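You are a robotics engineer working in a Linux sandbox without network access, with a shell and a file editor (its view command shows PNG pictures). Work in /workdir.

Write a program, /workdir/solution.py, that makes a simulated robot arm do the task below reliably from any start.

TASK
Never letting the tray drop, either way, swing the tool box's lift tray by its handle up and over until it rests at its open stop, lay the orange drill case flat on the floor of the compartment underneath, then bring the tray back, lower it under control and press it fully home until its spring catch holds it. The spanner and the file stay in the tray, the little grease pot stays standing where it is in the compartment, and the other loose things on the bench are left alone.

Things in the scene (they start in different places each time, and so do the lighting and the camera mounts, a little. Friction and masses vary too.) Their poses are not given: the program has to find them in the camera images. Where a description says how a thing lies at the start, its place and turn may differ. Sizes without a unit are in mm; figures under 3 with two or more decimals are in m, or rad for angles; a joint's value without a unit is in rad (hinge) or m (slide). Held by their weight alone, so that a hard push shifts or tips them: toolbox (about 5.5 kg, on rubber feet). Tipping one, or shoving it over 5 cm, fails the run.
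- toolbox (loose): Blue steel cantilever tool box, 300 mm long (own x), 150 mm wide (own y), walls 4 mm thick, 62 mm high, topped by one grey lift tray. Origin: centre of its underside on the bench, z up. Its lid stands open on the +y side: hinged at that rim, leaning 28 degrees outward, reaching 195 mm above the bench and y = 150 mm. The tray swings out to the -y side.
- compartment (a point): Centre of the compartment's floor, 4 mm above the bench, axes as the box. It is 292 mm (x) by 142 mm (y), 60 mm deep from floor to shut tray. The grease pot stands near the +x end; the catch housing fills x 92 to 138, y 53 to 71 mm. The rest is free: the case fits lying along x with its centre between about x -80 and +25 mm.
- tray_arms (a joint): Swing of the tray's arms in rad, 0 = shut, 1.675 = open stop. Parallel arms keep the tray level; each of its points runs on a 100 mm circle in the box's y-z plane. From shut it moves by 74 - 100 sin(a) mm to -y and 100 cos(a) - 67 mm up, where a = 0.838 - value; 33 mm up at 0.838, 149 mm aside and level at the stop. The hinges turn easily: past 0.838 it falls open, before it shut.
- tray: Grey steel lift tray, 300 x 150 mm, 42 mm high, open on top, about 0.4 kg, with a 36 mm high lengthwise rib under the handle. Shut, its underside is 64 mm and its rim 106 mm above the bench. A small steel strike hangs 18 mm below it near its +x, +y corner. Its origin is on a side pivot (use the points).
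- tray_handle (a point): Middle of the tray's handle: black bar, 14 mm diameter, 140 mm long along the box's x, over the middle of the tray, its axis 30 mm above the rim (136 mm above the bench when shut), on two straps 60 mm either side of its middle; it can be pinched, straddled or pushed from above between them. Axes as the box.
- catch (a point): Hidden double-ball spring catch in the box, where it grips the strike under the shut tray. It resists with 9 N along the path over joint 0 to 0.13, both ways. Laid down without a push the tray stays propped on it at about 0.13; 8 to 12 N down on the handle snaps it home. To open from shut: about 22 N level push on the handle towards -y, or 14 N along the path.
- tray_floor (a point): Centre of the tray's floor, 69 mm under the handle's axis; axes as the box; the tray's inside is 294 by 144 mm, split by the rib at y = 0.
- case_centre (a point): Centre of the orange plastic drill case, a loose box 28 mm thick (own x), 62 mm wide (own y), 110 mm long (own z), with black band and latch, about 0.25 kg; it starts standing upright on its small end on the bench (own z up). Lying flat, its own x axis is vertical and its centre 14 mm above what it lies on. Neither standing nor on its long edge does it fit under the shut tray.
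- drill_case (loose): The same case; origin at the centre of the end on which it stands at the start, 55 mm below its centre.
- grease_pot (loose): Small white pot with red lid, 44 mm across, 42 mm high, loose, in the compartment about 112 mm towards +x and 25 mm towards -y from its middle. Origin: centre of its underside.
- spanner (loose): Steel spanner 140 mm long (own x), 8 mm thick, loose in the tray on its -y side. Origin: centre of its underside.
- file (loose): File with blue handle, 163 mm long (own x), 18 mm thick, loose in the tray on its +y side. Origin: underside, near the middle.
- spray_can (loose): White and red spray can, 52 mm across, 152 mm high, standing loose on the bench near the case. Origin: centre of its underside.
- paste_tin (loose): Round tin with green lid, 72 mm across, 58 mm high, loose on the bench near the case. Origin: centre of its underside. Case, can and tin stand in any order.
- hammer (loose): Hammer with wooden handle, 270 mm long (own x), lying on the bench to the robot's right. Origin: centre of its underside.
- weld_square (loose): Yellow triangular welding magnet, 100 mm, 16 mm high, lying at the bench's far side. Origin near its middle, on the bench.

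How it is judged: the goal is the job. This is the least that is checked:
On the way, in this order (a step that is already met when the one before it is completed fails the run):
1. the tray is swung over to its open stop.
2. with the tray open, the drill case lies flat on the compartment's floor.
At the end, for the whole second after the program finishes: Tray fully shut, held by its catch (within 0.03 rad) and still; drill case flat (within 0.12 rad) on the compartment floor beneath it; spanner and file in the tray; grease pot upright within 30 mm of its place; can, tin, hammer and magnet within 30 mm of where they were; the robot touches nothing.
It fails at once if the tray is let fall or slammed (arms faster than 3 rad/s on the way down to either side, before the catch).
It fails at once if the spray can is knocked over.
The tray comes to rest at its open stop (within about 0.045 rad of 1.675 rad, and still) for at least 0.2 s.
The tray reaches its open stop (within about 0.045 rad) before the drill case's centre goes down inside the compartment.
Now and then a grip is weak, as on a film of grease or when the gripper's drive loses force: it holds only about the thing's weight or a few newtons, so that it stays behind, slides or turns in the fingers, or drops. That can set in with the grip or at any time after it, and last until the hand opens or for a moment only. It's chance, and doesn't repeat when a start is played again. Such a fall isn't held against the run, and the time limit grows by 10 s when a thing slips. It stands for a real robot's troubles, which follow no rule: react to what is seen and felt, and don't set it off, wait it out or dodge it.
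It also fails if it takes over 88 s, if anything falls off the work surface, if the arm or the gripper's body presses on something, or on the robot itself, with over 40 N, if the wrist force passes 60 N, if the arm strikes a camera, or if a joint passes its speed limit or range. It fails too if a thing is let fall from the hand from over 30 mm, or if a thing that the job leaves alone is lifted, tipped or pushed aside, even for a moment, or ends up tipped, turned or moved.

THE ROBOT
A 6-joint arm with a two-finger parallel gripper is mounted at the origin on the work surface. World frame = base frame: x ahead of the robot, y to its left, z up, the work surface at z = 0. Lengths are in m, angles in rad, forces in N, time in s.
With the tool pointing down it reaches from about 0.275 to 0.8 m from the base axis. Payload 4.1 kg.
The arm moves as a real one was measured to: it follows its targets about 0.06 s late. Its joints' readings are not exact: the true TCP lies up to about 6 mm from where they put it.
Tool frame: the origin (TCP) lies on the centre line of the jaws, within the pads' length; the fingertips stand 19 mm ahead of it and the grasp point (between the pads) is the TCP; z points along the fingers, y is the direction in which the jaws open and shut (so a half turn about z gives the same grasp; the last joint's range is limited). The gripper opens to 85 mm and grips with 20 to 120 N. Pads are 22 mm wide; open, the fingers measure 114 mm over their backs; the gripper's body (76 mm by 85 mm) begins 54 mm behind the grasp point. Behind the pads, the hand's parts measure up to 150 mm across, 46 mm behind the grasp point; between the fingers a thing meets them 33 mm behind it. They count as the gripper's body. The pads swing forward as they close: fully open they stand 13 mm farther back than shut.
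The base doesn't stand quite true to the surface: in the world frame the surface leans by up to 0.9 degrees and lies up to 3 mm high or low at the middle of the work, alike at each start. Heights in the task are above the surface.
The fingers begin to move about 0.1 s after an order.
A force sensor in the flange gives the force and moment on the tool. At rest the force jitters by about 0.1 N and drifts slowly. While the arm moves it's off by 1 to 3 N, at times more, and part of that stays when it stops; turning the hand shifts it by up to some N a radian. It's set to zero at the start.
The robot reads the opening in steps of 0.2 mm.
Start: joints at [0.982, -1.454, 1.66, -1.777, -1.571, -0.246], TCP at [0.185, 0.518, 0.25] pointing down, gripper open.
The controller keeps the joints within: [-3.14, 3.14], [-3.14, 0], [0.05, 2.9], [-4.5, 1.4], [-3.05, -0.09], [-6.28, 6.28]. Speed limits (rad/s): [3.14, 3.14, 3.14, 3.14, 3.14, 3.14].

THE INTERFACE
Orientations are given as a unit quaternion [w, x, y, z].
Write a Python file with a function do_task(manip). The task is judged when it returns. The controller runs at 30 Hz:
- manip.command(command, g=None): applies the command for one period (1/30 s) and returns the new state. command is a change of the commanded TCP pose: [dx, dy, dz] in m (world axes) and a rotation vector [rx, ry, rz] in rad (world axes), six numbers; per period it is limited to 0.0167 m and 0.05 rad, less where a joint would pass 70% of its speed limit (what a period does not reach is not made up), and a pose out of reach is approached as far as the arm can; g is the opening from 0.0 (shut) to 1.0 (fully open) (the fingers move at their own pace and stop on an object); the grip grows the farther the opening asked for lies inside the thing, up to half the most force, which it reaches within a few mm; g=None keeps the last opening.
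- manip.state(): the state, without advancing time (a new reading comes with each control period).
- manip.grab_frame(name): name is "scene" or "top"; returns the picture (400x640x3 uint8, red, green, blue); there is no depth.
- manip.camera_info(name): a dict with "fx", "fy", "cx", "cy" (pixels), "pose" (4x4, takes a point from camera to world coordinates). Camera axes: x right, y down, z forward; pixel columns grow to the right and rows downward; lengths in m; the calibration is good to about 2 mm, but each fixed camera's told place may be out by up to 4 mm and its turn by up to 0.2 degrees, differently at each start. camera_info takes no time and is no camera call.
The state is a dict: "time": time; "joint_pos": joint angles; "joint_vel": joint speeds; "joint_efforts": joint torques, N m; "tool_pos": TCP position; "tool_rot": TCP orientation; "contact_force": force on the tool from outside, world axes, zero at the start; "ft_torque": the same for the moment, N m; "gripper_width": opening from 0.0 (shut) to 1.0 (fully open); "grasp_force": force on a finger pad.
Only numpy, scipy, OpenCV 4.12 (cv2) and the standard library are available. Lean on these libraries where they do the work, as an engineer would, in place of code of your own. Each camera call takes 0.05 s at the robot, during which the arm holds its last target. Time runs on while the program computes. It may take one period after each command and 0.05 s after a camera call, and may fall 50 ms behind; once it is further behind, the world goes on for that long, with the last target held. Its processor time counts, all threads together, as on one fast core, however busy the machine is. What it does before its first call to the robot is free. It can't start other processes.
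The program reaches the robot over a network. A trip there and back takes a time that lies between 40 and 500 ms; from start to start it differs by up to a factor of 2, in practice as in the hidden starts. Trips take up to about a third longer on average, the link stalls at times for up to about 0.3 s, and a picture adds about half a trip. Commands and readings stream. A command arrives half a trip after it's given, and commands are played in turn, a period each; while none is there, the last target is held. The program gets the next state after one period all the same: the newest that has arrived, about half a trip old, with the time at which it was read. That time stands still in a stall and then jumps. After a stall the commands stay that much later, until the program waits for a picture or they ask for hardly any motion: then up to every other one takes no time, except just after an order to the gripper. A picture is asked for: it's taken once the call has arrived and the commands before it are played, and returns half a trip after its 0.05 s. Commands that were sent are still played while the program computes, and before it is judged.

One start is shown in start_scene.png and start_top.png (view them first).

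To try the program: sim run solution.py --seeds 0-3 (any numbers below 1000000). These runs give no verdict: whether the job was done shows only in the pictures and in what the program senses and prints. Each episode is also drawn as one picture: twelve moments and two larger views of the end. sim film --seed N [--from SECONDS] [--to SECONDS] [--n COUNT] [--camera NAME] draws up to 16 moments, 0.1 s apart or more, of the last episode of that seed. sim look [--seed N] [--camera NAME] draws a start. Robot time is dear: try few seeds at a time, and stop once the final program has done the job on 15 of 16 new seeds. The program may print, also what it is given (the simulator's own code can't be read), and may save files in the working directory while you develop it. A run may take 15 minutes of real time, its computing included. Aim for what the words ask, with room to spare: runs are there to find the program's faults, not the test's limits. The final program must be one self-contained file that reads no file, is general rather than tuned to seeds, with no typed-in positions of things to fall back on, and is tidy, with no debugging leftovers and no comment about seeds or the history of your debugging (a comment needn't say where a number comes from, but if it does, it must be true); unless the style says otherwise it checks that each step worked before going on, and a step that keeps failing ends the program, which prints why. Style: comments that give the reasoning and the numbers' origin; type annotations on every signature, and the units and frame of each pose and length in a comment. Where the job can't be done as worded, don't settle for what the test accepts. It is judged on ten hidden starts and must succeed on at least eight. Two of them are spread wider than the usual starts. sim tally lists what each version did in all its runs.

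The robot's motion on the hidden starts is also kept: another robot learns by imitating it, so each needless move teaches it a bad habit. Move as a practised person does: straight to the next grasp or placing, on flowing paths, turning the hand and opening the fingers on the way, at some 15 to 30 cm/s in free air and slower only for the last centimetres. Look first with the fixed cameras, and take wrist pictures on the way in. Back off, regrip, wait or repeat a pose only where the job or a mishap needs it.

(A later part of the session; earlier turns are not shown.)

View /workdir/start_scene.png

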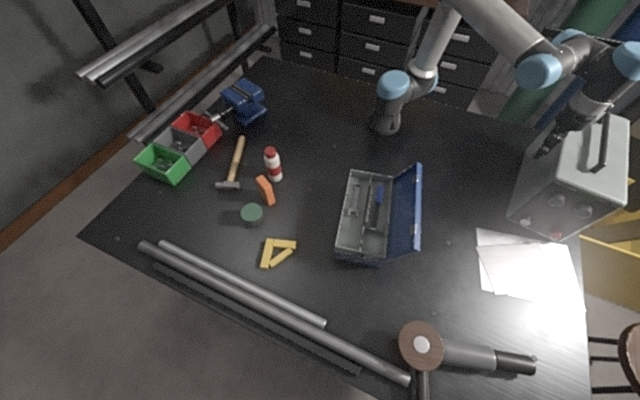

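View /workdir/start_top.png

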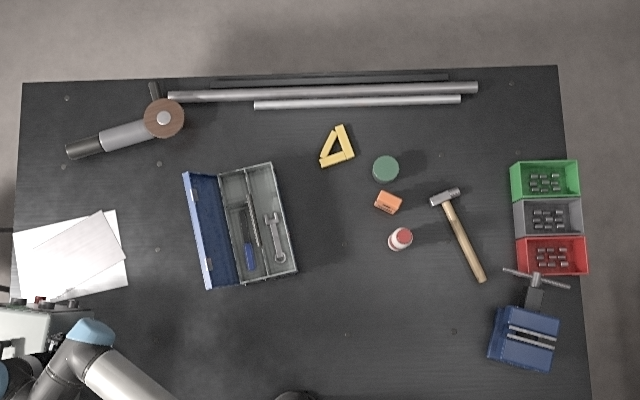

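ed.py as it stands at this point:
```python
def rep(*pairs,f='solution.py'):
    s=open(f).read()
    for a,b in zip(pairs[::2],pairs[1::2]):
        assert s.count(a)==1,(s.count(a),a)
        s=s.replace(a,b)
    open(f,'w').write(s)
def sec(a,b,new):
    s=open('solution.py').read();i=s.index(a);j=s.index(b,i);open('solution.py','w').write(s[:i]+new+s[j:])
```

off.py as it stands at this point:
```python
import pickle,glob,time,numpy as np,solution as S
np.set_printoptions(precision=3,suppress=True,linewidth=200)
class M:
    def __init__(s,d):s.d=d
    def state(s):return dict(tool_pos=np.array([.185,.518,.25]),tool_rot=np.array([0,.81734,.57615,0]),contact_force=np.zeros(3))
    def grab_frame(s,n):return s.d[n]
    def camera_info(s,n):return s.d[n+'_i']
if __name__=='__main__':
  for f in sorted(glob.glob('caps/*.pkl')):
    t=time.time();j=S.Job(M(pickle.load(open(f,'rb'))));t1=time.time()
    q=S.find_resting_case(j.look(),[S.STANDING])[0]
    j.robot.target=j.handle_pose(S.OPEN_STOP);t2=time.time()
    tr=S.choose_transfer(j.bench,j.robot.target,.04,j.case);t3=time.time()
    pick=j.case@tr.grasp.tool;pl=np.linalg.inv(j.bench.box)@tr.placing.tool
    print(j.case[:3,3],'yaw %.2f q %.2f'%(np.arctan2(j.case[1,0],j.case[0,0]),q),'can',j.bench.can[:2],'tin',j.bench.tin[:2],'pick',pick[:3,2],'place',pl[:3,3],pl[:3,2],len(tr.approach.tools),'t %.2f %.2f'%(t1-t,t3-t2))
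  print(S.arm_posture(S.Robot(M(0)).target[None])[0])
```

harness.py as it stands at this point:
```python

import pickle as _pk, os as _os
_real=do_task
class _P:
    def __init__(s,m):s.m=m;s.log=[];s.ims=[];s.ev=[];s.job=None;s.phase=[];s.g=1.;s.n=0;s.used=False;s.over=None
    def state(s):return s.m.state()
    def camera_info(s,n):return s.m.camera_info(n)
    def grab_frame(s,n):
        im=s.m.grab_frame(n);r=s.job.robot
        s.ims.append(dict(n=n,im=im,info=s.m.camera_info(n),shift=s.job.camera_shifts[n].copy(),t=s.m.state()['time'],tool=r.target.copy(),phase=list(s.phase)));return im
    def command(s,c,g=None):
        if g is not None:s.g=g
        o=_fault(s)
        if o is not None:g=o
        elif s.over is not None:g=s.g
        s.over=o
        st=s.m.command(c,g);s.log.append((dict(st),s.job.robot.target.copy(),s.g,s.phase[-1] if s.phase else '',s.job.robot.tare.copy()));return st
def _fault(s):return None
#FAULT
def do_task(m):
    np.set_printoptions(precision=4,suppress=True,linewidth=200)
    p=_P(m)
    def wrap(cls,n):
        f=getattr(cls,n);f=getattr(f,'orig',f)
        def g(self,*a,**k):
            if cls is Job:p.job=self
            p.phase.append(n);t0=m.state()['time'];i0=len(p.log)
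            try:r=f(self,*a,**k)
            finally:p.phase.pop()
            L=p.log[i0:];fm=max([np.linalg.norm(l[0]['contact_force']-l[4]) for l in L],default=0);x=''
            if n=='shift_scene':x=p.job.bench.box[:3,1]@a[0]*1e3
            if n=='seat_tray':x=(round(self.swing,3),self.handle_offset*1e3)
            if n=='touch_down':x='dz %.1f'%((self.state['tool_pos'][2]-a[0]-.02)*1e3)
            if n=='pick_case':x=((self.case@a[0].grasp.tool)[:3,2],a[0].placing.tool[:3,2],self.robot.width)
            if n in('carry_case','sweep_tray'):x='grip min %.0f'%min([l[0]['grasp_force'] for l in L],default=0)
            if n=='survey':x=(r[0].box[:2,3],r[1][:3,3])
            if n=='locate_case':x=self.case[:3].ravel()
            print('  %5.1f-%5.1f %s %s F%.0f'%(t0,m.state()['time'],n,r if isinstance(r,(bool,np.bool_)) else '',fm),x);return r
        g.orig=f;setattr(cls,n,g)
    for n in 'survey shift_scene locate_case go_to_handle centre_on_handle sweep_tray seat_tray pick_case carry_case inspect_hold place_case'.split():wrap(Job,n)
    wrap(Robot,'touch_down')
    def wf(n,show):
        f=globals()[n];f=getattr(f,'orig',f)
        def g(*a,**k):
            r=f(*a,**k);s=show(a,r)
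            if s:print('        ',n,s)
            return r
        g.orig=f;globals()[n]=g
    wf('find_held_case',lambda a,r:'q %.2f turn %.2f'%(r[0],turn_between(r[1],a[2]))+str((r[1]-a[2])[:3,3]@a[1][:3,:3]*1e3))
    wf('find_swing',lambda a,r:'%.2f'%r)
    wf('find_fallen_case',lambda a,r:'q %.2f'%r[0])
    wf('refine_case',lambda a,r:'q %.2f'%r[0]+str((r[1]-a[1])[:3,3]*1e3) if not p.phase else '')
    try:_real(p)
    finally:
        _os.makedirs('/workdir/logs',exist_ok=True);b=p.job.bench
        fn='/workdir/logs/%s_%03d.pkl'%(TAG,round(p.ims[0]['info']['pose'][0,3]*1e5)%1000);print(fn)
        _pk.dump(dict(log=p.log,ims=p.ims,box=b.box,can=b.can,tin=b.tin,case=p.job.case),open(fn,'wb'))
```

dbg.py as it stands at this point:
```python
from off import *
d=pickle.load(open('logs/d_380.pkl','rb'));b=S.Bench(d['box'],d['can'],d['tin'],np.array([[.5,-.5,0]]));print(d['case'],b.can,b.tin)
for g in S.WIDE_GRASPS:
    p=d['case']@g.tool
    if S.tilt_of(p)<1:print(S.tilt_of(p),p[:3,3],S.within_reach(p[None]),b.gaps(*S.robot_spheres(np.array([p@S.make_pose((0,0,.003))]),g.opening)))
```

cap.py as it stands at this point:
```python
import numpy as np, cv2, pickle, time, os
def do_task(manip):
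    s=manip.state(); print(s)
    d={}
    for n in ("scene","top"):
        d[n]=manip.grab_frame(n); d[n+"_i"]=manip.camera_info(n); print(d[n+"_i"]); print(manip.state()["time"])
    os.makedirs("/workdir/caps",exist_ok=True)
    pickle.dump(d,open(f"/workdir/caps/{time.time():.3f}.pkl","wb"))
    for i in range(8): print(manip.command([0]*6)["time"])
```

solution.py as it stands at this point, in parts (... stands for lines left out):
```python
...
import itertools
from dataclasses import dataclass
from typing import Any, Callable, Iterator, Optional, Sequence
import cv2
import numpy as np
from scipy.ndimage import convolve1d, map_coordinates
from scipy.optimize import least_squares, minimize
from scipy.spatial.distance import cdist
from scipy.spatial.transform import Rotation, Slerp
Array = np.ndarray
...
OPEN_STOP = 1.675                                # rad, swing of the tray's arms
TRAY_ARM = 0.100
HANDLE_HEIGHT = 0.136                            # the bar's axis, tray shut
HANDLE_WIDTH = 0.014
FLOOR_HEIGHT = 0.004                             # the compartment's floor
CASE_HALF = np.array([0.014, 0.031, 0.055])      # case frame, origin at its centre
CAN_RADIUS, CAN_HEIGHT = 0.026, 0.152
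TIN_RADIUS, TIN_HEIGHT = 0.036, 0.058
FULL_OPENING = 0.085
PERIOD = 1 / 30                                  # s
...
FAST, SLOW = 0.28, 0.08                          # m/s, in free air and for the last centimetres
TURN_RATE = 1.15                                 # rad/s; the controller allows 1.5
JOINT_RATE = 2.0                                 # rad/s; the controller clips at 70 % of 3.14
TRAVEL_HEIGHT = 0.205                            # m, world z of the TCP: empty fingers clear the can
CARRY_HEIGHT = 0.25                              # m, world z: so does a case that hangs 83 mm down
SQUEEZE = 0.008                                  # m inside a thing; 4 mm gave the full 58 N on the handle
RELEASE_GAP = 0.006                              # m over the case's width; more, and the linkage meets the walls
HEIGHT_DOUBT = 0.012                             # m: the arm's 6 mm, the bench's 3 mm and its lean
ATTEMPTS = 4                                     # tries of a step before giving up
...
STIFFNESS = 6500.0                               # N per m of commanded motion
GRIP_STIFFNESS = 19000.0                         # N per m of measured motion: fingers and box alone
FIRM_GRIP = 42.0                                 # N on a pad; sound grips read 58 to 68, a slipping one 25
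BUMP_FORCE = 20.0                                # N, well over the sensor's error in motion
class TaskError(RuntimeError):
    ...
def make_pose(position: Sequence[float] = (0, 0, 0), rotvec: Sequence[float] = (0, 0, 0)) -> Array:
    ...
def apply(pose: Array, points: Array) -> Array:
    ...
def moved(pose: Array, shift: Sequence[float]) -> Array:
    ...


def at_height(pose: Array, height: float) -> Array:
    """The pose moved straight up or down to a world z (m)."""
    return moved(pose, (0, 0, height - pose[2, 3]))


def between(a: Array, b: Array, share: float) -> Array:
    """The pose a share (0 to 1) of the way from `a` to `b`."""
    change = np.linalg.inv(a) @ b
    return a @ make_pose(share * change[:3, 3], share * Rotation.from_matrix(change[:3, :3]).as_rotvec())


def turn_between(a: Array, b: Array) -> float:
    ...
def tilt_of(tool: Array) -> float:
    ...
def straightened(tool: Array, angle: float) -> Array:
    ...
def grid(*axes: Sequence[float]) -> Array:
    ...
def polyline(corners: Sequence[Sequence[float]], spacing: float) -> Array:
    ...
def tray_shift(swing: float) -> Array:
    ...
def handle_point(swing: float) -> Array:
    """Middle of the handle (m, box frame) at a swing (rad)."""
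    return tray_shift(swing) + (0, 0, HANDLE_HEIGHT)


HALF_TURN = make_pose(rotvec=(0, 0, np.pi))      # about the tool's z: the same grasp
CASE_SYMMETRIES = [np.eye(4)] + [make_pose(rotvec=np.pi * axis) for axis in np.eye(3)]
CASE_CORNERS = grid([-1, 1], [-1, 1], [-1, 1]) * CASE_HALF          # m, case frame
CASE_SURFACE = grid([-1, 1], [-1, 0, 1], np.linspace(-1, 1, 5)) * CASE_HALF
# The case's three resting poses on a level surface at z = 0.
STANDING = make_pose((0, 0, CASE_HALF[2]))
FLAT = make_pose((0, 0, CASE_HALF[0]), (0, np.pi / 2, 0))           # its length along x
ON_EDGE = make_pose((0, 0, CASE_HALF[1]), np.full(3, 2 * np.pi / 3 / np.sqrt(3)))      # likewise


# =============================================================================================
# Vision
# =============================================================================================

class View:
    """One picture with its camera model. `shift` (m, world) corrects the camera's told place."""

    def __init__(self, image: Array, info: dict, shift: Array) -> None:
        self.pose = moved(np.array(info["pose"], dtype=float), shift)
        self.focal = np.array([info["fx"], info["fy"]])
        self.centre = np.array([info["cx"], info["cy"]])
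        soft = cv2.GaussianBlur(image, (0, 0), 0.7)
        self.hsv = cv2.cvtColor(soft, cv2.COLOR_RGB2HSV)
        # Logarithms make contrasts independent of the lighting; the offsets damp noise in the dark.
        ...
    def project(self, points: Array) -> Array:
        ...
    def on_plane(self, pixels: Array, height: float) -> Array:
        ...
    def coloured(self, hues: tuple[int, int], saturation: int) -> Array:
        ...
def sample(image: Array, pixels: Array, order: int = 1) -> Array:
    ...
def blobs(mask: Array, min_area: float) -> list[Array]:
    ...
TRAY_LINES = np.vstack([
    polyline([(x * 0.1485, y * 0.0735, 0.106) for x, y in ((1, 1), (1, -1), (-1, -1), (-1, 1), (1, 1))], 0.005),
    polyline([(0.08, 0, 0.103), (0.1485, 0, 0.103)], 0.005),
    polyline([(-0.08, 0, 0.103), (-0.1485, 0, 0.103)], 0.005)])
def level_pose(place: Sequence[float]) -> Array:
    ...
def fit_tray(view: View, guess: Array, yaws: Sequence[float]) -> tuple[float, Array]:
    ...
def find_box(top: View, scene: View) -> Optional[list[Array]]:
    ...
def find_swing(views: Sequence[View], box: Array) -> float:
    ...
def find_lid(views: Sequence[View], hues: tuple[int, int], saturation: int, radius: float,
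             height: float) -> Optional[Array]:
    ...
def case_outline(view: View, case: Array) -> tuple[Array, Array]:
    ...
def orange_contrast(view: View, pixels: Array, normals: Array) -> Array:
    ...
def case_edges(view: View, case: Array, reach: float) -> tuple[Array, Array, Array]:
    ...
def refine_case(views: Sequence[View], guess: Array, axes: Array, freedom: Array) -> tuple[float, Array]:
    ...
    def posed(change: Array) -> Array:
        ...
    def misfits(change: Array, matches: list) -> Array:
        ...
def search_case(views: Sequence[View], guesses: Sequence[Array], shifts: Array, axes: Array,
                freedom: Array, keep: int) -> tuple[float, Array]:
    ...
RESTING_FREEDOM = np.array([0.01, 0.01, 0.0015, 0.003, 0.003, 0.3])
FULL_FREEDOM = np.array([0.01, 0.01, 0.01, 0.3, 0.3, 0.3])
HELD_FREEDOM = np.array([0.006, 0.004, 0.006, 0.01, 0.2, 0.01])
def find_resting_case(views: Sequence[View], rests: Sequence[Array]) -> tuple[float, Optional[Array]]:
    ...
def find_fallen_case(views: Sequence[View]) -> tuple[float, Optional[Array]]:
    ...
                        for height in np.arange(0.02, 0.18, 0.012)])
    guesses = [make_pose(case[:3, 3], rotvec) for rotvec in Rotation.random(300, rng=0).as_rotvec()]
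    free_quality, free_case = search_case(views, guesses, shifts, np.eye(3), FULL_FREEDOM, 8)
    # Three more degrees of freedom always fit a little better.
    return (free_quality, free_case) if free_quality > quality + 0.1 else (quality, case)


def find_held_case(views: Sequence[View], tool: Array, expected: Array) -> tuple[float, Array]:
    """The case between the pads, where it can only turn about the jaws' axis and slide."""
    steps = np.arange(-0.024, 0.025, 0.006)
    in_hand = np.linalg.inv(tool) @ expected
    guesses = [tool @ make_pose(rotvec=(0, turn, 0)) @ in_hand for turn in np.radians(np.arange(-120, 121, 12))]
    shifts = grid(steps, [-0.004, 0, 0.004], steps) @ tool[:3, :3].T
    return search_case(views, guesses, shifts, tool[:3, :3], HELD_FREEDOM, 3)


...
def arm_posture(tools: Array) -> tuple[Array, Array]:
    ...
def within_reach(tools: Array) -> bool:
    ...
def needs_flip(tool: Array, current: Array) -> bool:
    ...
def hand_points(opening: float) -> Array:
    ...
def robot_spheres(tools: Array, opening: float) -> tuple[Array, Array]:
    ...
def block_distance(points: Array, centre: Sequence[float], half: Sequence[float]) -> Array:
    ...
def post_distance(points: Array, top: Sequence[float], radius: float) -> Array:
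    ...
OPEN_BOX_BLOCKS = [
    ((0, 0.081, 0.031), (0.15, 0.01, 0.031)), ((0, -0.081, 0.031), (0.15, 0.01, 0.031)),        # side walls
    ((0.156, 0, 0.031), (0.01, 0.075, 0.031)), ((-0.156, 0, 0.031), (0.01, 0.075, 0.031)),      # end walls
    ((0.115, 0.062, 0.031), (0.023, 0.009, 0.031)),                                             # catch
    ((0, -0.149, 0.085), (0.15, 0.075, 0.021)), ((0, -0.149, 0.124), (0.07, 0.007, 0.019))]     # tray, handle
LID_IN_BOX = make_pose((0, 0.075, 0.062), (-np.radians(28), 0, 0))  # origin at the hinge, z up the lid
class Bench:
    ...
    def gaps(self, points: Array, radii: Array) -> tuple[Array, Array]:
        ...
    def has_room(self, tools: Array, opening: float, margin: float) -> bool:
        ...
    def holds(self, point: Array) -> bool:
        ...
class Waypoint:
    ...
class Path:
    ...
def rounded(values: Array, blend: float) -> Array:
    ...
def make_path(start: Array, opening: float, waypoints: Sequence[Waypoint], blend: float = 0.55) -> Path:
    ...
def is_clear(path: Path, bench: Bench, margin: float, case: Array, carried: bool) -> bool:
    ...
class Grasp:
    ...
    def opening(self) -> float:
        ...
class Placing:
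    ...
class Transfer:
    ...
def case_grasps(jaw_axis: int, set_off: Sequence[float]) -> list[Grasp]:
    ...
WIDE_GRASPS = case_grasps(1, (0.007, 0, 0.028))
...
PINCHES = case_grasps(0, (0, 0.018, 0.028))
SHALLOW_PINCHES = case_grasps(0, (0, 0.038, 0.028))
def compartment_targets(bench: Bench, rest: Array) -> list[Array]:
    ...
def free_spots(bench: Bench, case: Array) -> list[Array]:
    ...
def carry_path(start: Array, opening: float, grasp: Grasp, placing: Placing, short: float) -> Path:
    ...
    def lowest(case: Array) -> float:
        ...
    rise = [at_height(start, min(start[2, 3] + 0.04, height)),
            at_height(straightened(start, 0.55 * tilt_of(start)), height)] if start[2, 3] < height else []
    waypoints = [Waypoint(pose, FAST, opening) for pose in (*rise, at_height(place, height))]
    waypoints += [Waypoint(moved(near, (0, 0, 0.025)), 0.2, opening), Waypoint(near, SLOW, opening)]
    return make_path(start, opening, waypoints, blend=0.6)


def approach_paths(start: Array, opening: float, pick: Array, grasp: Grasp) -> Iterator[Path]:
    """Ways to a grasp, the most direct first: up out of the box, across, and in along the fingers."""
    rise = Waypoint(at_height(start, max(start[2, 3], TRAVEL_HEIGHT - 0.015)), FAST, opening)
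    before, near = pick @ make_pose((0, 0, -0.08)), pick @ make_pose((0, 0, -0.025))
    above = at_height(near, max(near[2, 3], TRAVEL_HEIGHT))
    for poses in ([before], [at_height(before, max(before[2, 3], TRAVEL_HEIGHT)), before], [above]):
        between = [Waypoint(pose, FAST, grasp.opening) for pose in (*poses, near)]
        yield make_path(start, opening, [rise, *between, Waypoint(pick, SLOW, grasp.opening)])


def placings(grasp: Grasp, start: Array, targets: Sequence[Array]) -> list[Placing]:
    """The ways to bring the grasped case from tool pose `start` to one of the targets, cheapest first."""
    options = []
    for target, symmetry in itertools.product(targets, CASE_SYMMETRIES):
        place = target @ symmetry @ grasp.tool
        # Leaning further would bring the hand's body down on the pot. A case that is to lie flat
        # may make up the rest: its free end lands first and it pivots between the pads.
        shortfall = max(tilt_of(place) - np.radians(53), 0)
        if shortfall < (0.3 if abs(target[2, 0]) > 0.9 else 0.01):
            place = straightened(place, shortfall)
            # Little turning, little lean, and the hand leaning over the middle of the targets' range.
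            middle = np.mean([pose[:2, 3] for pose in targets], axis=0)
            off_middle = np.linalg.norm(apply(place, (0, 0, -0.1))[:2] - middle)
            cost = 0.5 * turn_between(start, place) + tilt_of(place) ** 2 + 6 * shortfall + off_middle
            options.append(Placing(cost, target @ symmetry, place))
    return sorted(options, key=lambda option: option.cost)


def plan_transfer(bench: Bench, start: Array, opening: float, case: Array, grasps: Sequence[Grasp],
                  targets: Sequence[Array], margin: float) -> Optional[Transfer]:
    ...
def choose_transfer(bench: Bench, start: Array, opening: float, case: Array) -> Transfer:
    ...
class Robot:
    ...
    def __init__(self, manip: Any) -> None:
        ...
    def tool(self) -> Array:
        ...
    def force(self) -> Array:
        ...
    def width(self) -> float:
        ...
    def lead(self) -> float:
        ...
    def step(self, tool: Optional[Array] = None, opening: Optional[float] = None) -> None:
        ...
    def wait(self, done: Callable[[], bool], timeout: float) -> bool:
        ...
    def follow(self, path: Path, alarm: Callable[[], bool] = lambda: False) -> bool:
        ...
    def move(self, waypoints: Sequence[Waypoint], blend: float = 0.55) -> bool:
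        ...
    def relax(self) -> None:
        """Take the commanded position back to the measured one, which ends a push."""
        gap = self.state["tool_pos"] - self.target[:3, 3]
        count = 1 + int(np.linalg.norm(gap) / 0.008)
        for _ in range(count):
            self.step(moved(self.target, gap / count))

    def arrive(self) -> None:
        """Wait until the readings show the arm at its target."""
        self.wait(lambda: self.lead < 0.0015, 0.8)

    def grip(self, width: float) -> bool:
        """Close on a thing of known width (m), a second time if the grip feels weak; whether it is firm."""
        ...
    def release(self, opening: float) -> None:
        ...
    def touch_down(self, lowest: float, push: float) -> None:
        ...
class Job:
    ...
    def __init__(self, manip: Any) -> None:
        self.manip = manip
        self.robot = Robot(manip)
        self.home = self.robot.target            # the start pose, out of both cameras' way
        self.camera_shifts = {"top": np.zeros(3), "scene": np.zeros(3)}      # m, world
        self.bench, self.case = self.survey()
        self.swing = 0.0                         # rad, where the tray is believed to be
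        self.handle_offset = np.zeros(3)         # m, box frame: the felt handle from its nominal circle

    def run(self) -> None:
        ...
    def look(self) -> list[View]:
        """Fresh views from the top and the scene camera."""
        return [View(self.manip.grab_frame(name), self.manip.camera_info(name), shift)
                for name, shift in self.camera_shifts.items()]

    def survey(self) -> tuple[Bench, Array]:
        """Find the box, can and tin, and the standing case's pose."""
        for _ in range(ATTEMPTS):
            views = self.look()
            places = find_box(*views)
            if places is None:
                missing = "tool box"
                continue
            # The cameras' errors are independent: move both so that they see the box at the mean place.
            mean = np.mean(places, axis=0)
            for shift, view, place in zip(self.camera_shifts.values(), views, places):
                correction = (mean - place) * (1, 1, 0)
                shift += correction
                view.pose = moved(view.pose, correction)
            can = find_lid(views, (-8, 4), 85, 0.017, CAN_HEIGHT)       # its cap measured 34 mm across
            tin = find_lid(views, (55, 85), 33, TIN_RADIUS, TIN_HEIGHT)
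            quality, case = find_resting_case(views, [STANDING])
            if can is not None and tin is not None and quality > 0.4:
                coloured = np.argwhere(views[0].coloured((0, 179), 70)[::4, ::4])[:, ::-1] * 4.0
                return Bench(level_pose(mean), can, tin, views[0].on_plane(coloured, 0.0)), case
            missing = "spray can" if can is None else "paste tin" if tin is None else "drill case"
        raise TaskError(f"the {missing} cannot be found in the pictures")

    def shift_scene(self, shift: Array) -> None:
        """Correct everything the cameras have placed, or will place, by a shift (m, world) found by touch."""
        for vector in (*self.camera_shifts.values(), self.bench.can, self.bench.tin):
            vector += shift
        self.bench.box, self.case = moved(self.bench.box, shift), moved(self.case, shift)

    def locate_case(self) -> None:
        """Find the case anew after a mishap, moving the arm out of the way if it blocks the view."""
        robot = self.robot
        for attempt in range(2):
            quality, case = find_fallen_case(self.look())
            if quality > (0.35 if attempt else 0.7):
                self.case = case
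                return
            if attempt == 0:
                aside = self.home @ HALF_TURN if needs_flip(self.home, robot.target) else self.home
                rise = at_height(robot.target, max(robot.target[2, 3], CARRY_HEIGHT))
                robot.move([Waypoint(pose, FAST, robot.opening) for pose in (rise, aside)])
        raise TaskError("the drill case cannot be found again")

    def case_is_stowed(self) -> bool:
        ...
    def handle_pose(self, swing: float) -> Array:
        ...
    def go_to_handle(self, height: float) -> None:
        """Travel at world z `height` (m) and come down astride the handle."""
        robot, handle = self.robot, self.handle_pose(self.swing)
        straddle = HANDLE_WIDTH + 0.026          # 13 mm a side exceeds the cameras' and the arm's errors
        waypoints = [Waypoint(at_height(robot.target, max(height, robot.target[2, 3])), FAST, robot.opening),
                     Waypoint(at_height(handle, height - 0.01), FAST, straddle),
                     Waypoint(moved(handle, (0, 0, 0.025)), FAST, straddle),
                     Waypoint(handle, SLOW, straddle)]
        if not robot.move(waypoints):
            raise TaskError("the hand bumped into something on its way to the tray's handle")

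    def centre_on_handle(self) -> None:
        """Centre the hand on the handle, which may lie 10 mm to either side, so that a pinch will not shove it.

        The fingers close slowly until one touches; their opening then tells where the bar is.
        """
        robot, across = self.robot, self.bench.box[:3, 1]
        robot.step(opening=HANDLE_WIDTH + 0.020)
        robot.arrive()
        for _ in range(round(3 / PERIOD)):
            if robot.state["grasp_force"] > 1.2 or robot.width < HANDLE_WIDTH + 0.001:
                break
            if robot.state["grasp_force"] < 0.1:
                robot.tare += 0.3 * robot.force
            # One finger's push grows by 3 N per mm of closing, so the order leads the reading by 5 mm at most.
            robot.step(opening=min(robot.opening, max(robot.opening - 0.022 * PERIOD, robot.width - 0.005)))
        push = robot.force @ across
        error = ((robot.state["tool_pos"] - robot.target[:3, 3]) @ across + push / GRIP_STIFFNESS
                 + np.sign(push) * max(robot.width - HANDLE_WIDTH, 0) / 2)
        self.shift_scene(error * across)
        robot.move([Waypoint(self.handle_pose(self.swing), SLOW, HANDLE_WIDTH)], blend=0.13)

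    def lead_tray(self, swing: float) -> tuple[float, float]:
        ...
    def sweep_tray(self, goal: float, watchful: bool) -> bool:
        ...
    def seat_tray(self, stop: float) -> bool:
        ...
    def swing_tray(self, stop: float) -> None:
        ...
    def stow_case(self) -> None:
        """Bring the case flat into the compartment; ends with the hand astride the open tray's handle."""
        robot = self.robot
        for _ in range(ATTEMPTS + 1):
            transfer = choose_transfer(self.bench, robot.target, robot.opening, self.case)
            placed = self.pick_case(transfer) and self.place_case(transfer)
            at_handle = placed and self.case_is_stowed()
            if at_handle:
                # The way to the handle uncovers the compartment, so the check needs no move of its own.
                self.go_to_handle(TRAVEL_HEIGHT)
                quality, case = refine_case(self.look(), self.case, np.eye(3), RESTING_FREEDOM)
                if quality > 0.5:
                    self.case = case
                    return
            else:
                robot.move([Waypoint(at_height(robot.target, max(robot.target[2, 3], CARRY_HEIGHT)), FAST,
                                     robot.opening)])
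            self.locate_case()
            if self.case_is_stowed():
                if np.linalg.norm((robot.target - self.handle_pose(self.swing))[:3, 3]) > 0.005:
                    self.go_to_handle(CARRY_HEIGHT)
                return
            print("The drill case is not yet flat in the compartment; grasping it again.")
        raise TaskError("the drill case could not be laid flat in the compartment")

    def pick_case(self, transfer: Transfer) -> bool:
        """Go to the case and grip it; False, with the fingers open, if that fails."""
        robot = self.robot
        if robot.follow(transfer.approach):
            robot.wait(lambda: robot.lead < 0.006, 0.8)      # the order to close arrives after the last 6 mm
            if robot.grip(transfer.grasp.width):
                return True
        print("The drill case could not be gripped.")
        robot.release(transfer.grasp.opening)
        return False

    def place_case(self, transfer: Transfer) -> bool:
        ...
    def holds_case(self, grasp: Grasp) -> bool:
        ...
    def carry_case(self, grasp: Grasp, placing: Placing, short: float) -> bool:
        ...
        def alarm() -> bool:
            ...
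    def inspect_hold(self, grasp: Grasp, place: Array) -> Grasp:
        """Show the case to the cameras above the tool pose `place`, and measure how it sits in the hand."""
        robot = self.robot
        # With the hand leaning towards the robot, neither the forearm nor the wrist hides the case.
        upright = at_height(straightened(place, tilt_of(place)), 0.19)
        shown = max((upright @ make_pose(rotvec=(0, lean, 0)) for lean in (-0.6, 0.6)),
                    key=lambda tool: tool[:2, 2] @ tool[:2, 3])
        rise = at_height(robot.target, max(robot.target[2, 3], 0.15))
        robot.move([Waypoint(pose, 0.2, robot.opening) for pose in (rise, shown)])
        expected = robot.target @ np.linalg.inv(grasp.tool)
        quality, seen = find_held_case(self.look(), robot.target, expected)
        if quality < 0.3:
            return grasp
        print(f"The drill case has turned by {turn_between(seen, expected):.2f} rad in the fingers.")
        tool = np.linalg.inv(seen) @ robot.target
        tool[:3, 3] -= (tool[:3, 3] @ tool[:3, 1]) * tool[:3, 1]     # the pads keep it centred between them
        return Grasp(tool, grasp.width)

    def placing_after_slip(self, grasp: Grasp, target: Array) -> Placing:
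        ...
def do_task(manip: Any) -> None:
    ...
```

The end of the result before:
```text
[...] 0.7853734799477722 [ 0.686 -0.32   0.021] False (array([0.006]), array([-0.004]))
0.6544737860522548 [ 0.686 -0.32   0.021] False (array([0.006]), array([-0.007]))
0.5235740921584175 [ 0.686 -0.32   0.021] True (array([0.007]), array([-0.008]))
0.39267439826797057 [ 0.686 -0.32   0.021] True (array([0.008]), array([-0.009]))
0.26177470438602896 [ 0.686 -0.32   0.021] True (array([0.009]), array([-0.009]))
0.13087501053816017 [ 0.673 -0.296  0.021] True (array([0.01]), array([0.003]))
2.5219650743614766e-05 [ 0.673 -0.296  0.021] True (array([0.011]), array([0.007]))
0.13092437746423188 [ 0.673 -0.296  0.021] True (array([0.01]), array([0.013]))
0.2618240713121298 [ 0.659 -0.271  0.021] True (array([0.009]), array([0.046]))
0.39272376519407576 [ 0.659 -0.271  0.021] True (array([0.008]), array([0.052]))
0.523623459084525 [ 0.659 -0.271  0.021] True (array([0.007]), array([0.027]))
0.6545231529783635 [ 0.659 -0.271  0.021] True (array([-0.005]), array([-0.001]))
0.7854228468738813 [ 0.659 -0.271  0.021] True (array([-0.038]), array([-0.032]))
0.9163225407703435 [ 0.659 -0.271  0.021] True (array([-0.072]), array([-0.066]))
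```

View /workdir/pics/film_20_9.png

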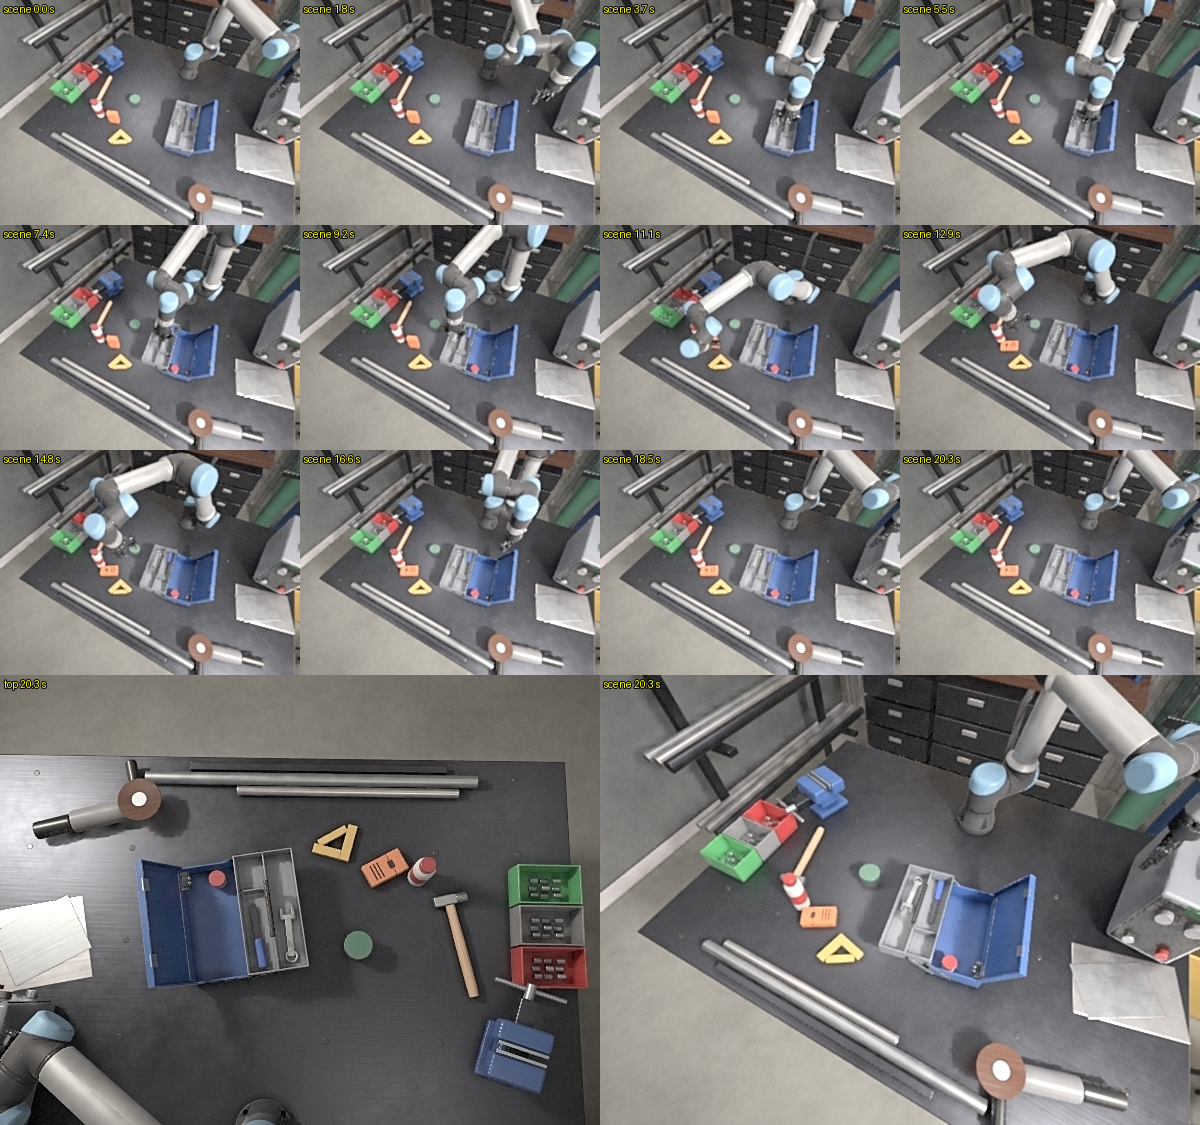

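```bash
cd /workdir; python3 - <<'E'
from ed import *
sec('def approach_paths','def placings','''def approach_paths(start: Array, opening: float, pick: Array, grasp: Grasp) -> Iterator[Path]:
    """Ways to a grasp, the most direct first: up out of the box, across, and in along the fingers."""
    def raised(tool: Array, height: float) -> Array:
        return at_height(tool, max(tool[2, 3], height))

    before, near = pick @ make_pose((0, 0, -0.08)), pick @ make_pose((0, 0, -0.025))
    routes = [(TRAVEL_HEIGHT - 0.015, [before])]
    for height in (TRAVEL_HEIGHT, CARRY_HEIGHT):
        routes += [(height, [raised(before, height), before]), (height, [raised(near, height)])]
    for height, poses in routes:
        across = [Waypoint(pose, FAST, grasp.opening) for pose in (*poses, near)]
        yield make_path(start, opening, [Waypoint(raised(start, height), FAST, opening), *across,
                                         Waypoint(pick, SLOW, grasp.opening)])


''')
s=open('solution.py').read()
s=s.replace('''    def raised(tool: Array, height: float) -> Array:
        return at_height(tool, max(tool[2, 3], height))

''','');open('solution.py','w').write(s)
rep('''def between(''','''def raised(pose: Array, height: float) -> Array:
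    """The pose moved straight up to a world z (m), unless it is higher already."""
    return at_height(pose, max(pose[2, 3], height))


def between(''',
'''                rise = at_height(robot.target, max(robot.target[2, 3], CARRY_HEIGHT))
                robot.move([Waypoint(pose, FAST, robot.opening) for pose in (rise, aside)])''','''                robot.move([Waypoint(pose, FAST, robot.opening) for pose in (raised(robot.target, CARRY_HEIGHT), aside)])''',
'at_height(robot.target, max(height, robot.target[2, 3]))','raised(robot.target, height)',
'''Waypoint(at_height(robot.target, max(robot.target[2, 3], CARRY_HEIGHT)), FAST,
                                     robot.opening)])''','Waypoint(raised(robot.target, CARRY_HEIGHT), FAST, robot.opening)])',
'''        rise = at_height(robot.target, max(robot.target[2, 3], 0.15))
        robot.move([Waypoint(pose, 0.2, robot.opening) for pose in (rise, shown)])''','''        robot.move([Waypoint(pose, 0.2, robot.opening) for pose in (raised(robot.target, 0.15), shown)])''',
'''`shift` (m, world) corrects the camera's told place."""

    def __init__(self, image: Array, info: dict, shift: Array) -> None:
        self.pose = moved(np.array(info["pose"], dtype=float), shift)''','''`correction` is a rigid motion of the camera's told pose."""

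    def __init__(self, image: Array, info: dict, correction: Array) -> None:
        self.pose = correction @ info["pose"]''',
'''self.camera_shifts = {"top": np.zeros(3), "scene": np.zeros(3)}      # m, world''','''self.corrections = {"top": np.eye(4), "scene": np.eye(4)}    # of the cameras' poses, in the world frame''',
'''self.manip.camera_info(name), shift)
                for name, shift in self.camera_shifts.items()]''','''self.manip.camera_info(name), correction)
                for name, correction in self.corrections.items()]''',
'''            for shift, view, place in zip(self.camera_shifts.values(), views, places):
                correction = (mean - place) * (1, 1, 0)
                shift += correction
                view.pose = moved(view.pose, correction)
''','''            for name, view, place in zip(self.corrections, views, places):
                shift = (mean - place) * (1, 1, 0)
                self.corrections[name], view.pose = moved(self.corrections[name], shift), moved(view.pose, shift)
''',
'self.shift_scene(error * across)','self.correct_scene(error)',
'''                     Waypoint(handle, SLOW, straddle)]''','''                     Waypoint(handle, SLOW, HANDLE_WIDTH + 0.018)]''',
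'''        robot.step(opening=HANDLE_WIDTH + 0.020)
        robot.arrive()
''','''        robot.wait(lambda: robot.lead < 0.006, 0.8)
''','which may lie 10 mm to either side','which may lie 9 mm to either side',
'''so the order leads the reading by 5 mm at most.
            robot.step(opening=min(robot.opening, max(robot.opening - 0.022 * PERIOD, robot.width - 0.005)))''','''so the order leads the reading by 6 mm at most.
            robot.step(opening=min(robot.opening, max(robot.opening - 0.028 * PERIOD, robot.width - 0.006)))''',
'if quality > 0.5:','if quality > 0.4:                # the arm hides part of it from above',
'''        quality, seen = find_held_case(self.look(), robot.target, expected)
        if quality < 0.3:
            return grasp
''','''        seen = find_held_case(self.look(), robot.target, expected)
        if seen is None:
            return grasp
''')
sec('    def arrive(','    def grip(','')
sec('    def shift_scene','    def locate_case','''    def correct_scene(self, error: float) -> None:
        """Move all that the cameras place so that the handle lies where it was felt, `error` (m) along the box's y.

        The felt errors ran about 3.5 mm to the same side and scattered by about 2 mm, which is how a
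        turn of 0.007 rad about the base and the cameras' own errors look. The error is shared
        between a turn and a shift in the ratio of those variances.
        """
        across = self.bench.box[:3, 1]
        lever = np.cross((0, 0, 1), self.handle_pose(self.swing)[:3, 3]) @ across
        turn = error * lever / (lever ** 2 + (0.002 / 0.007) ** 2)
        motion = make_pose((error - turn * lever) * across, (0, 0, turn))
        self.corrections = {name: motion @ pose for name, pose in self.corrections.items()}
        bench = self.bench
        self.bench = Bench(motion @ bench.box, *(apply(motion, part) for part in (bench.can, bench.tin, bench.clutter)))
        self.case = motion @ self.case

''')
sec('def find_held_case','# =====','''def find_held_case(views: Sequence[View], tool: Array, expected: Array) -> Optional[Array]:
    """The case's pose between the pads, where it can only turn about the jaws' axis and slide.

    None unless the pictures clearly favour another pose than the expected one.
    """
    steps = np.arange(-0.024, 0.025, 0.006)
    in_hand = np.linalg.inv(tool) @ expected
    guesses = [tool @ make_pose(rotvec=(0, turn, 0)) @ in_hand for turn in np.radians(np.arange(-120, 121, 12))]
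    shifts = grid(steps, [-0.004, 0, 0.004], steps) @ tool[:3, :3].T
    quality, seen = search_case(views, guesses, shifts, tool[:3, :3], HELD_FREEDOM, 5)
    unmoved_quality, _ = refine_case(views, expected, tool[:3, :3], HELD_FREEDOM * (0.5, 1, 0.5, 1, 0.1, 1))
    return seen if quality > max(0.3, unmoved_quality + 0.1) else None


''')
rep('s.job.camera_shifts[n]','s.job.corrections[n]','survey shift_scene','survey correct_scene',"if n=='shift_scene':x=p.job.bench.box[:3,1]@a[0]*1e3","if n=='correct_scene':x=a[0]*1e3",
"'q %.2f turn %.2f'%(r[0],turn_between(r[1],a[2]))+str((r[1]-a[2])[:3,3]@a[1][:3,:3]*1e3))","'unmoved' if r is None else str((r-a[2])[:3,3]@a[1][:3,:3]*1e3))",f='harness.py')
E
cat > dbg.py <<'E'
from off import *
C=lambda s:s if s.ndim==2 else S.make_pose(s)
d=pickle.load(open('logs/d_380.pkl','rb'));b=S.Bench(d['box'],d['can'],d['tin'],np.array([[.5,-.5,0]]))
tr=S.choose_transfer(b,d['ims'][-1]['tool'],.054,d['case']);print((d['case']@tr.grasp.tool)[:3,2])
for f,k,gi in(('a_953',4,7),('c_686',2,6),('e_652',4,6),('a_137',2,6)):
    d=pickle.load(open(f'logs/{f}.pkl','rb'));a,c=d['ims'][k:k+2];V=[S.View(e['im'],e['info'],C(e['shift'])) for e in(a,c)];T=a['tool']
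    for h in(np.eye(4),S.HALF_TURN):
        e=T@h@np.linalg.inv(S.WIDE_GRASPS[gi].tool);r=S.find_held_case(V,T,e)
        print(f,a['phase'][-1:],S.refine_case(V,e,T[:3,:3],S.HELD_FREEDOM*(.5,1,.5,1,.1,1))[0],None if r is None else (S.turn_between(r,e),(r-e)[:3,3]))
E
export OMP_NUM_THREADS=1; python3 dbg.py; sed -i '/print/d' cap.py; sed -i 's/^    for n in ("scene","top"):/    for n in ("scene","top"):\n        d[n]=manip.grab_frame(n); d[n+"_i"]=manip.camera_info(n)/' cap.py; sim run cap.py --seeds 100-123 | tail -1; python3 off.py
```

```text
24 run
[ 0.528 -0.258  0.056] yaw 2.95 q 0.90 can [ 0.655 -0.282] tin [ 0.547 -0.369] pick [ 0.695 -0.135 -0.706] place [-0.032 -0.     0.025] [-0.707 -0.    -0.707] 68 t 0.23 0.05
[ 0.523 -0.27   0.056] yaw 0.06 q 0.80 can [ 0.629 -0.225] tin [ 0.425 -0.229] pick [ 0.607  0.039 -0.793] place [-0.032 -0.     0.025] [-0.793 -0.    -0.609] 57 t 0.17 0.08
[ 0.596 -0.235  0.055] yaw 2.57 q 0.88 can [ 0.457 -0.215] tin [ 0.521 -0.371] pick [ 0.419 -0.271 -0.866] place [-0.032  0.     0.025] [-0.799 -0.    -0.602] 70 t 0.19 0.15
[ 0.439 -0.165  0.055] yaw -0.10 q 0.89 can [ 0.603 -0.267] tin [ 0.505 -0.349] pick [-0.789  0.078 -0.609] place [-0.033 -0.     0.025] [ 0.609 -0.    -0.793] 63 t 0.19 0.05
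[ 0.603 -0.333  0.054] yaw -0.14 q 0.83 can [ 0.526 -0.308] tin [ 0.445 -0.24 ] pick [-0.495  0.069 -0.866] place [-0.032 -0.     0.025] [-0.799 -0.    -0.602] 74 t 0.19 0.11
[ 0.496 -0.47   0.05 ] yaw 2.69 q 0.80 can [ 0.658 -0.245] tin [ 0.484 -0.27 ] pick [ 0.639 -0.31  -0.704] place [-0.032  0.     0.025] [-0.707 -0.    -0.707] 98 t 0.16 0.05
[ 0.663 -0.196  0.055] yaw 0.44 q 0.93 can [ 0.475 -0.24 ] tin [ 0.559 -0.384] pick [ 0.549  0.262 -0.794] place [-0.032  0.     0.025] [-0.793  0.    -0.609] 70 t 0.20 0.15
[ 0.52  -0.179  0.055] yaw -0.12 q 0.88 can [ 0.604 -0.239] tin [ 0.591 -0.346] pick [ 0.702 -0.085 -0.707] place [-0.032  0.     0.025] [-0.707 -0.    -0.707] 69 t 0.17 0.05
[ 0.512 -0.386  0.055] yaw 0.24 q 0.88 can [ 0.629 -0.238] tin [ 0.508 -0.234] pick [-0.683 -0.169 -0.71 ] place [-0.033 -0.     0.025] [ 0.707  0.    -0.707] 82 t 0.19 0.05
[ 0.55  -0.343  0.054] yaw 2.59 q 0.92 can [ 0.417 -0.296] tin [ 0.678 -0.388] pick [ 0.425 -0.263 -0.866] place [-0.032 -0.     0.025] [-0.799 -0.    -0.602] 75 t 0.16 0.06
[ 0.506 -0.29   0.056] yaw 2.90 q 0.96 can [ 0.642 -0.282] tin [ 0.551 -0.385] pick [ 0.687 -0.169 -0.707] place [-0.032  0.     0.025] [-0.707 -0.    -0.707] 75 t 0.14 0.04
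[ 0.468 -0.242  0.055] yaw 0.38 q 0.93 can [ 0.596 -0.234] tin [ 0.402 -0.304] pick [ 0.657  0.265 -0.706] place [-0.032  0.     0.025] [-0.707  0.    -0.707] 69 t 0.15 0.04
[ 0.439 -0.302  0.058] yaw 3.09 q 0.76 can [ 0.538 -0.358] tin [ 0.677 -0.217] pick [ 0.706 -0.035 -0.708] place [-0.032  0.     0.025] [-0.707 -0.    -0.707] 81 t 0.14 0.04
[ 0.678 -0.197  0.055] yaw 0.06 q 0.97 can [ 0.438 -0.235] tin [ 0.542 -0.314] pick [ 0.382  0.024 -0.924] place [-0.032  0.     0.025] [-0.799 -0.    -0.602] 56 t 0.16 0.06
[ 0.411 -0.341  0.055] yaw 0.05 q 0.85 can [ 0.544 -0.306] tin [ 0.661 -0.295] pick [ 0.71   0.037 -0.703] place [-0.032  0.     0.025] [-0.707  0.    -0.707] 85 t 0.15 0.04
[ 0.538 -0.371  0.057] yaw 0.33 q 0.82 can [ 0.673 -0.236] tin [ 0.448 -0.266] pick [-0.665 -0.231 -0.711] place [-0.033  0.     0.025] [ 0.707  0.    -0.707] 80 t 0.16 0.05
[ 0.47  -0.361  0.057] yaw 0.57 q 0.82 can [ 0.552 -0.359] tin [ 0.644 -0.244] pick [ 0.594  0.384 -0.707] place [-0.032  0.     0.025] [-0.707 -0.    -0.707] 75 t 0.14 0.04
[ 0.405 -0.153  0.056] yaw 0.09 q 0.82 can [ 0.607 -0.217] tin [ 0.582 -0.311] pick [-0.605 -0.054 -0.795] place [-0.032  0.     0.025] [-0.793 -0.    -0.609] 56 t 0.17 0.07
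[ 0.53  -0.226  0.055] yaw 0.34 q 0.86 can [ 0.411 -0.304] tin [ 0.519 -0.335] pick [-0.667 -0.233 -0.708] place [-0.033  0.     0.025] [ 0.707  0.    -0.707] 72 t 0.14 0.05
[ 0.66  -0.232  0.053] yaw 2.51 q 0.99 can [ 0.569 -0.377] tin [ 0.47  -0.236] pick [ 0.572 -0.416 -0.707] place [-0.032  0.     0.025] [-0.707 -0.    -0.707] 66 t 0.15 0.05
[ 0.489 -0.295  0.057] yaw 0.37 q 0.98 can [ 0.653 -0.246] tin [ 0.39  -0.222] pick [ 0.661  0.253 -0.707] place [-0.032  0.     0.025] [-0.707  0.    -0.707] 75 t 0.20 0.06
[ 0.648 -0.246  0.055] yaw 0.35 q 0.97 can [ 0.535 -0.383] tin [ 0.477 -0.245] pick [ 0.664  0.243 -0.707] place [-0.032  0.     0.025] [-0.707 -0.    -0.707] 72 t 0.17 0.04
[ 0.369 -0.275  0.058] yaw 2.91 q 0.89 can [ 0.578 -0.371] tin [ 0.651 -0.289] pick [-0.679  0.165 -0.715] place [-0.033 -0.     0.025] [ 0.707  0.    -0.707] 74 t 0.16 0.04
Traceback (most recent call last):
  File "/workdir/dbg.py", line 4, in <module>
    tr=S.choose_transfer(b,d['ims'][-1]['tool'],.054,d['case']);print((d['case']@tr.grasp.tool)[:3,2])
  File "/workdir/solution.py", line 759, in choose_transfer
    raise TaskError("there is no room to grasp the drill case where it is")
solution.TaskError: there is no room to grasp the drill case where it is
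Traceback (most recent call last):
  File "/workdir/off.py", line 10, in <module>
    t=time.time();j=S.Job(M(pickle.load(open(f,'rb'))));t1=time.time()
                    ~~~~~^^^^^^^^^^^^^^^^^^^^^^^^^^^^^^
  File "/workdir/solution.py", line 886, in __init__
    self.bench, self.case = self.survey()
                            ~~~~~~~~~~~^^
  File "/workdir/solution.py", line 924, in survey
    raise TaskError(f"the {missing} cannot be found in the pictures")
solution.TaskError: the tool box cannot be found in the pictures
```

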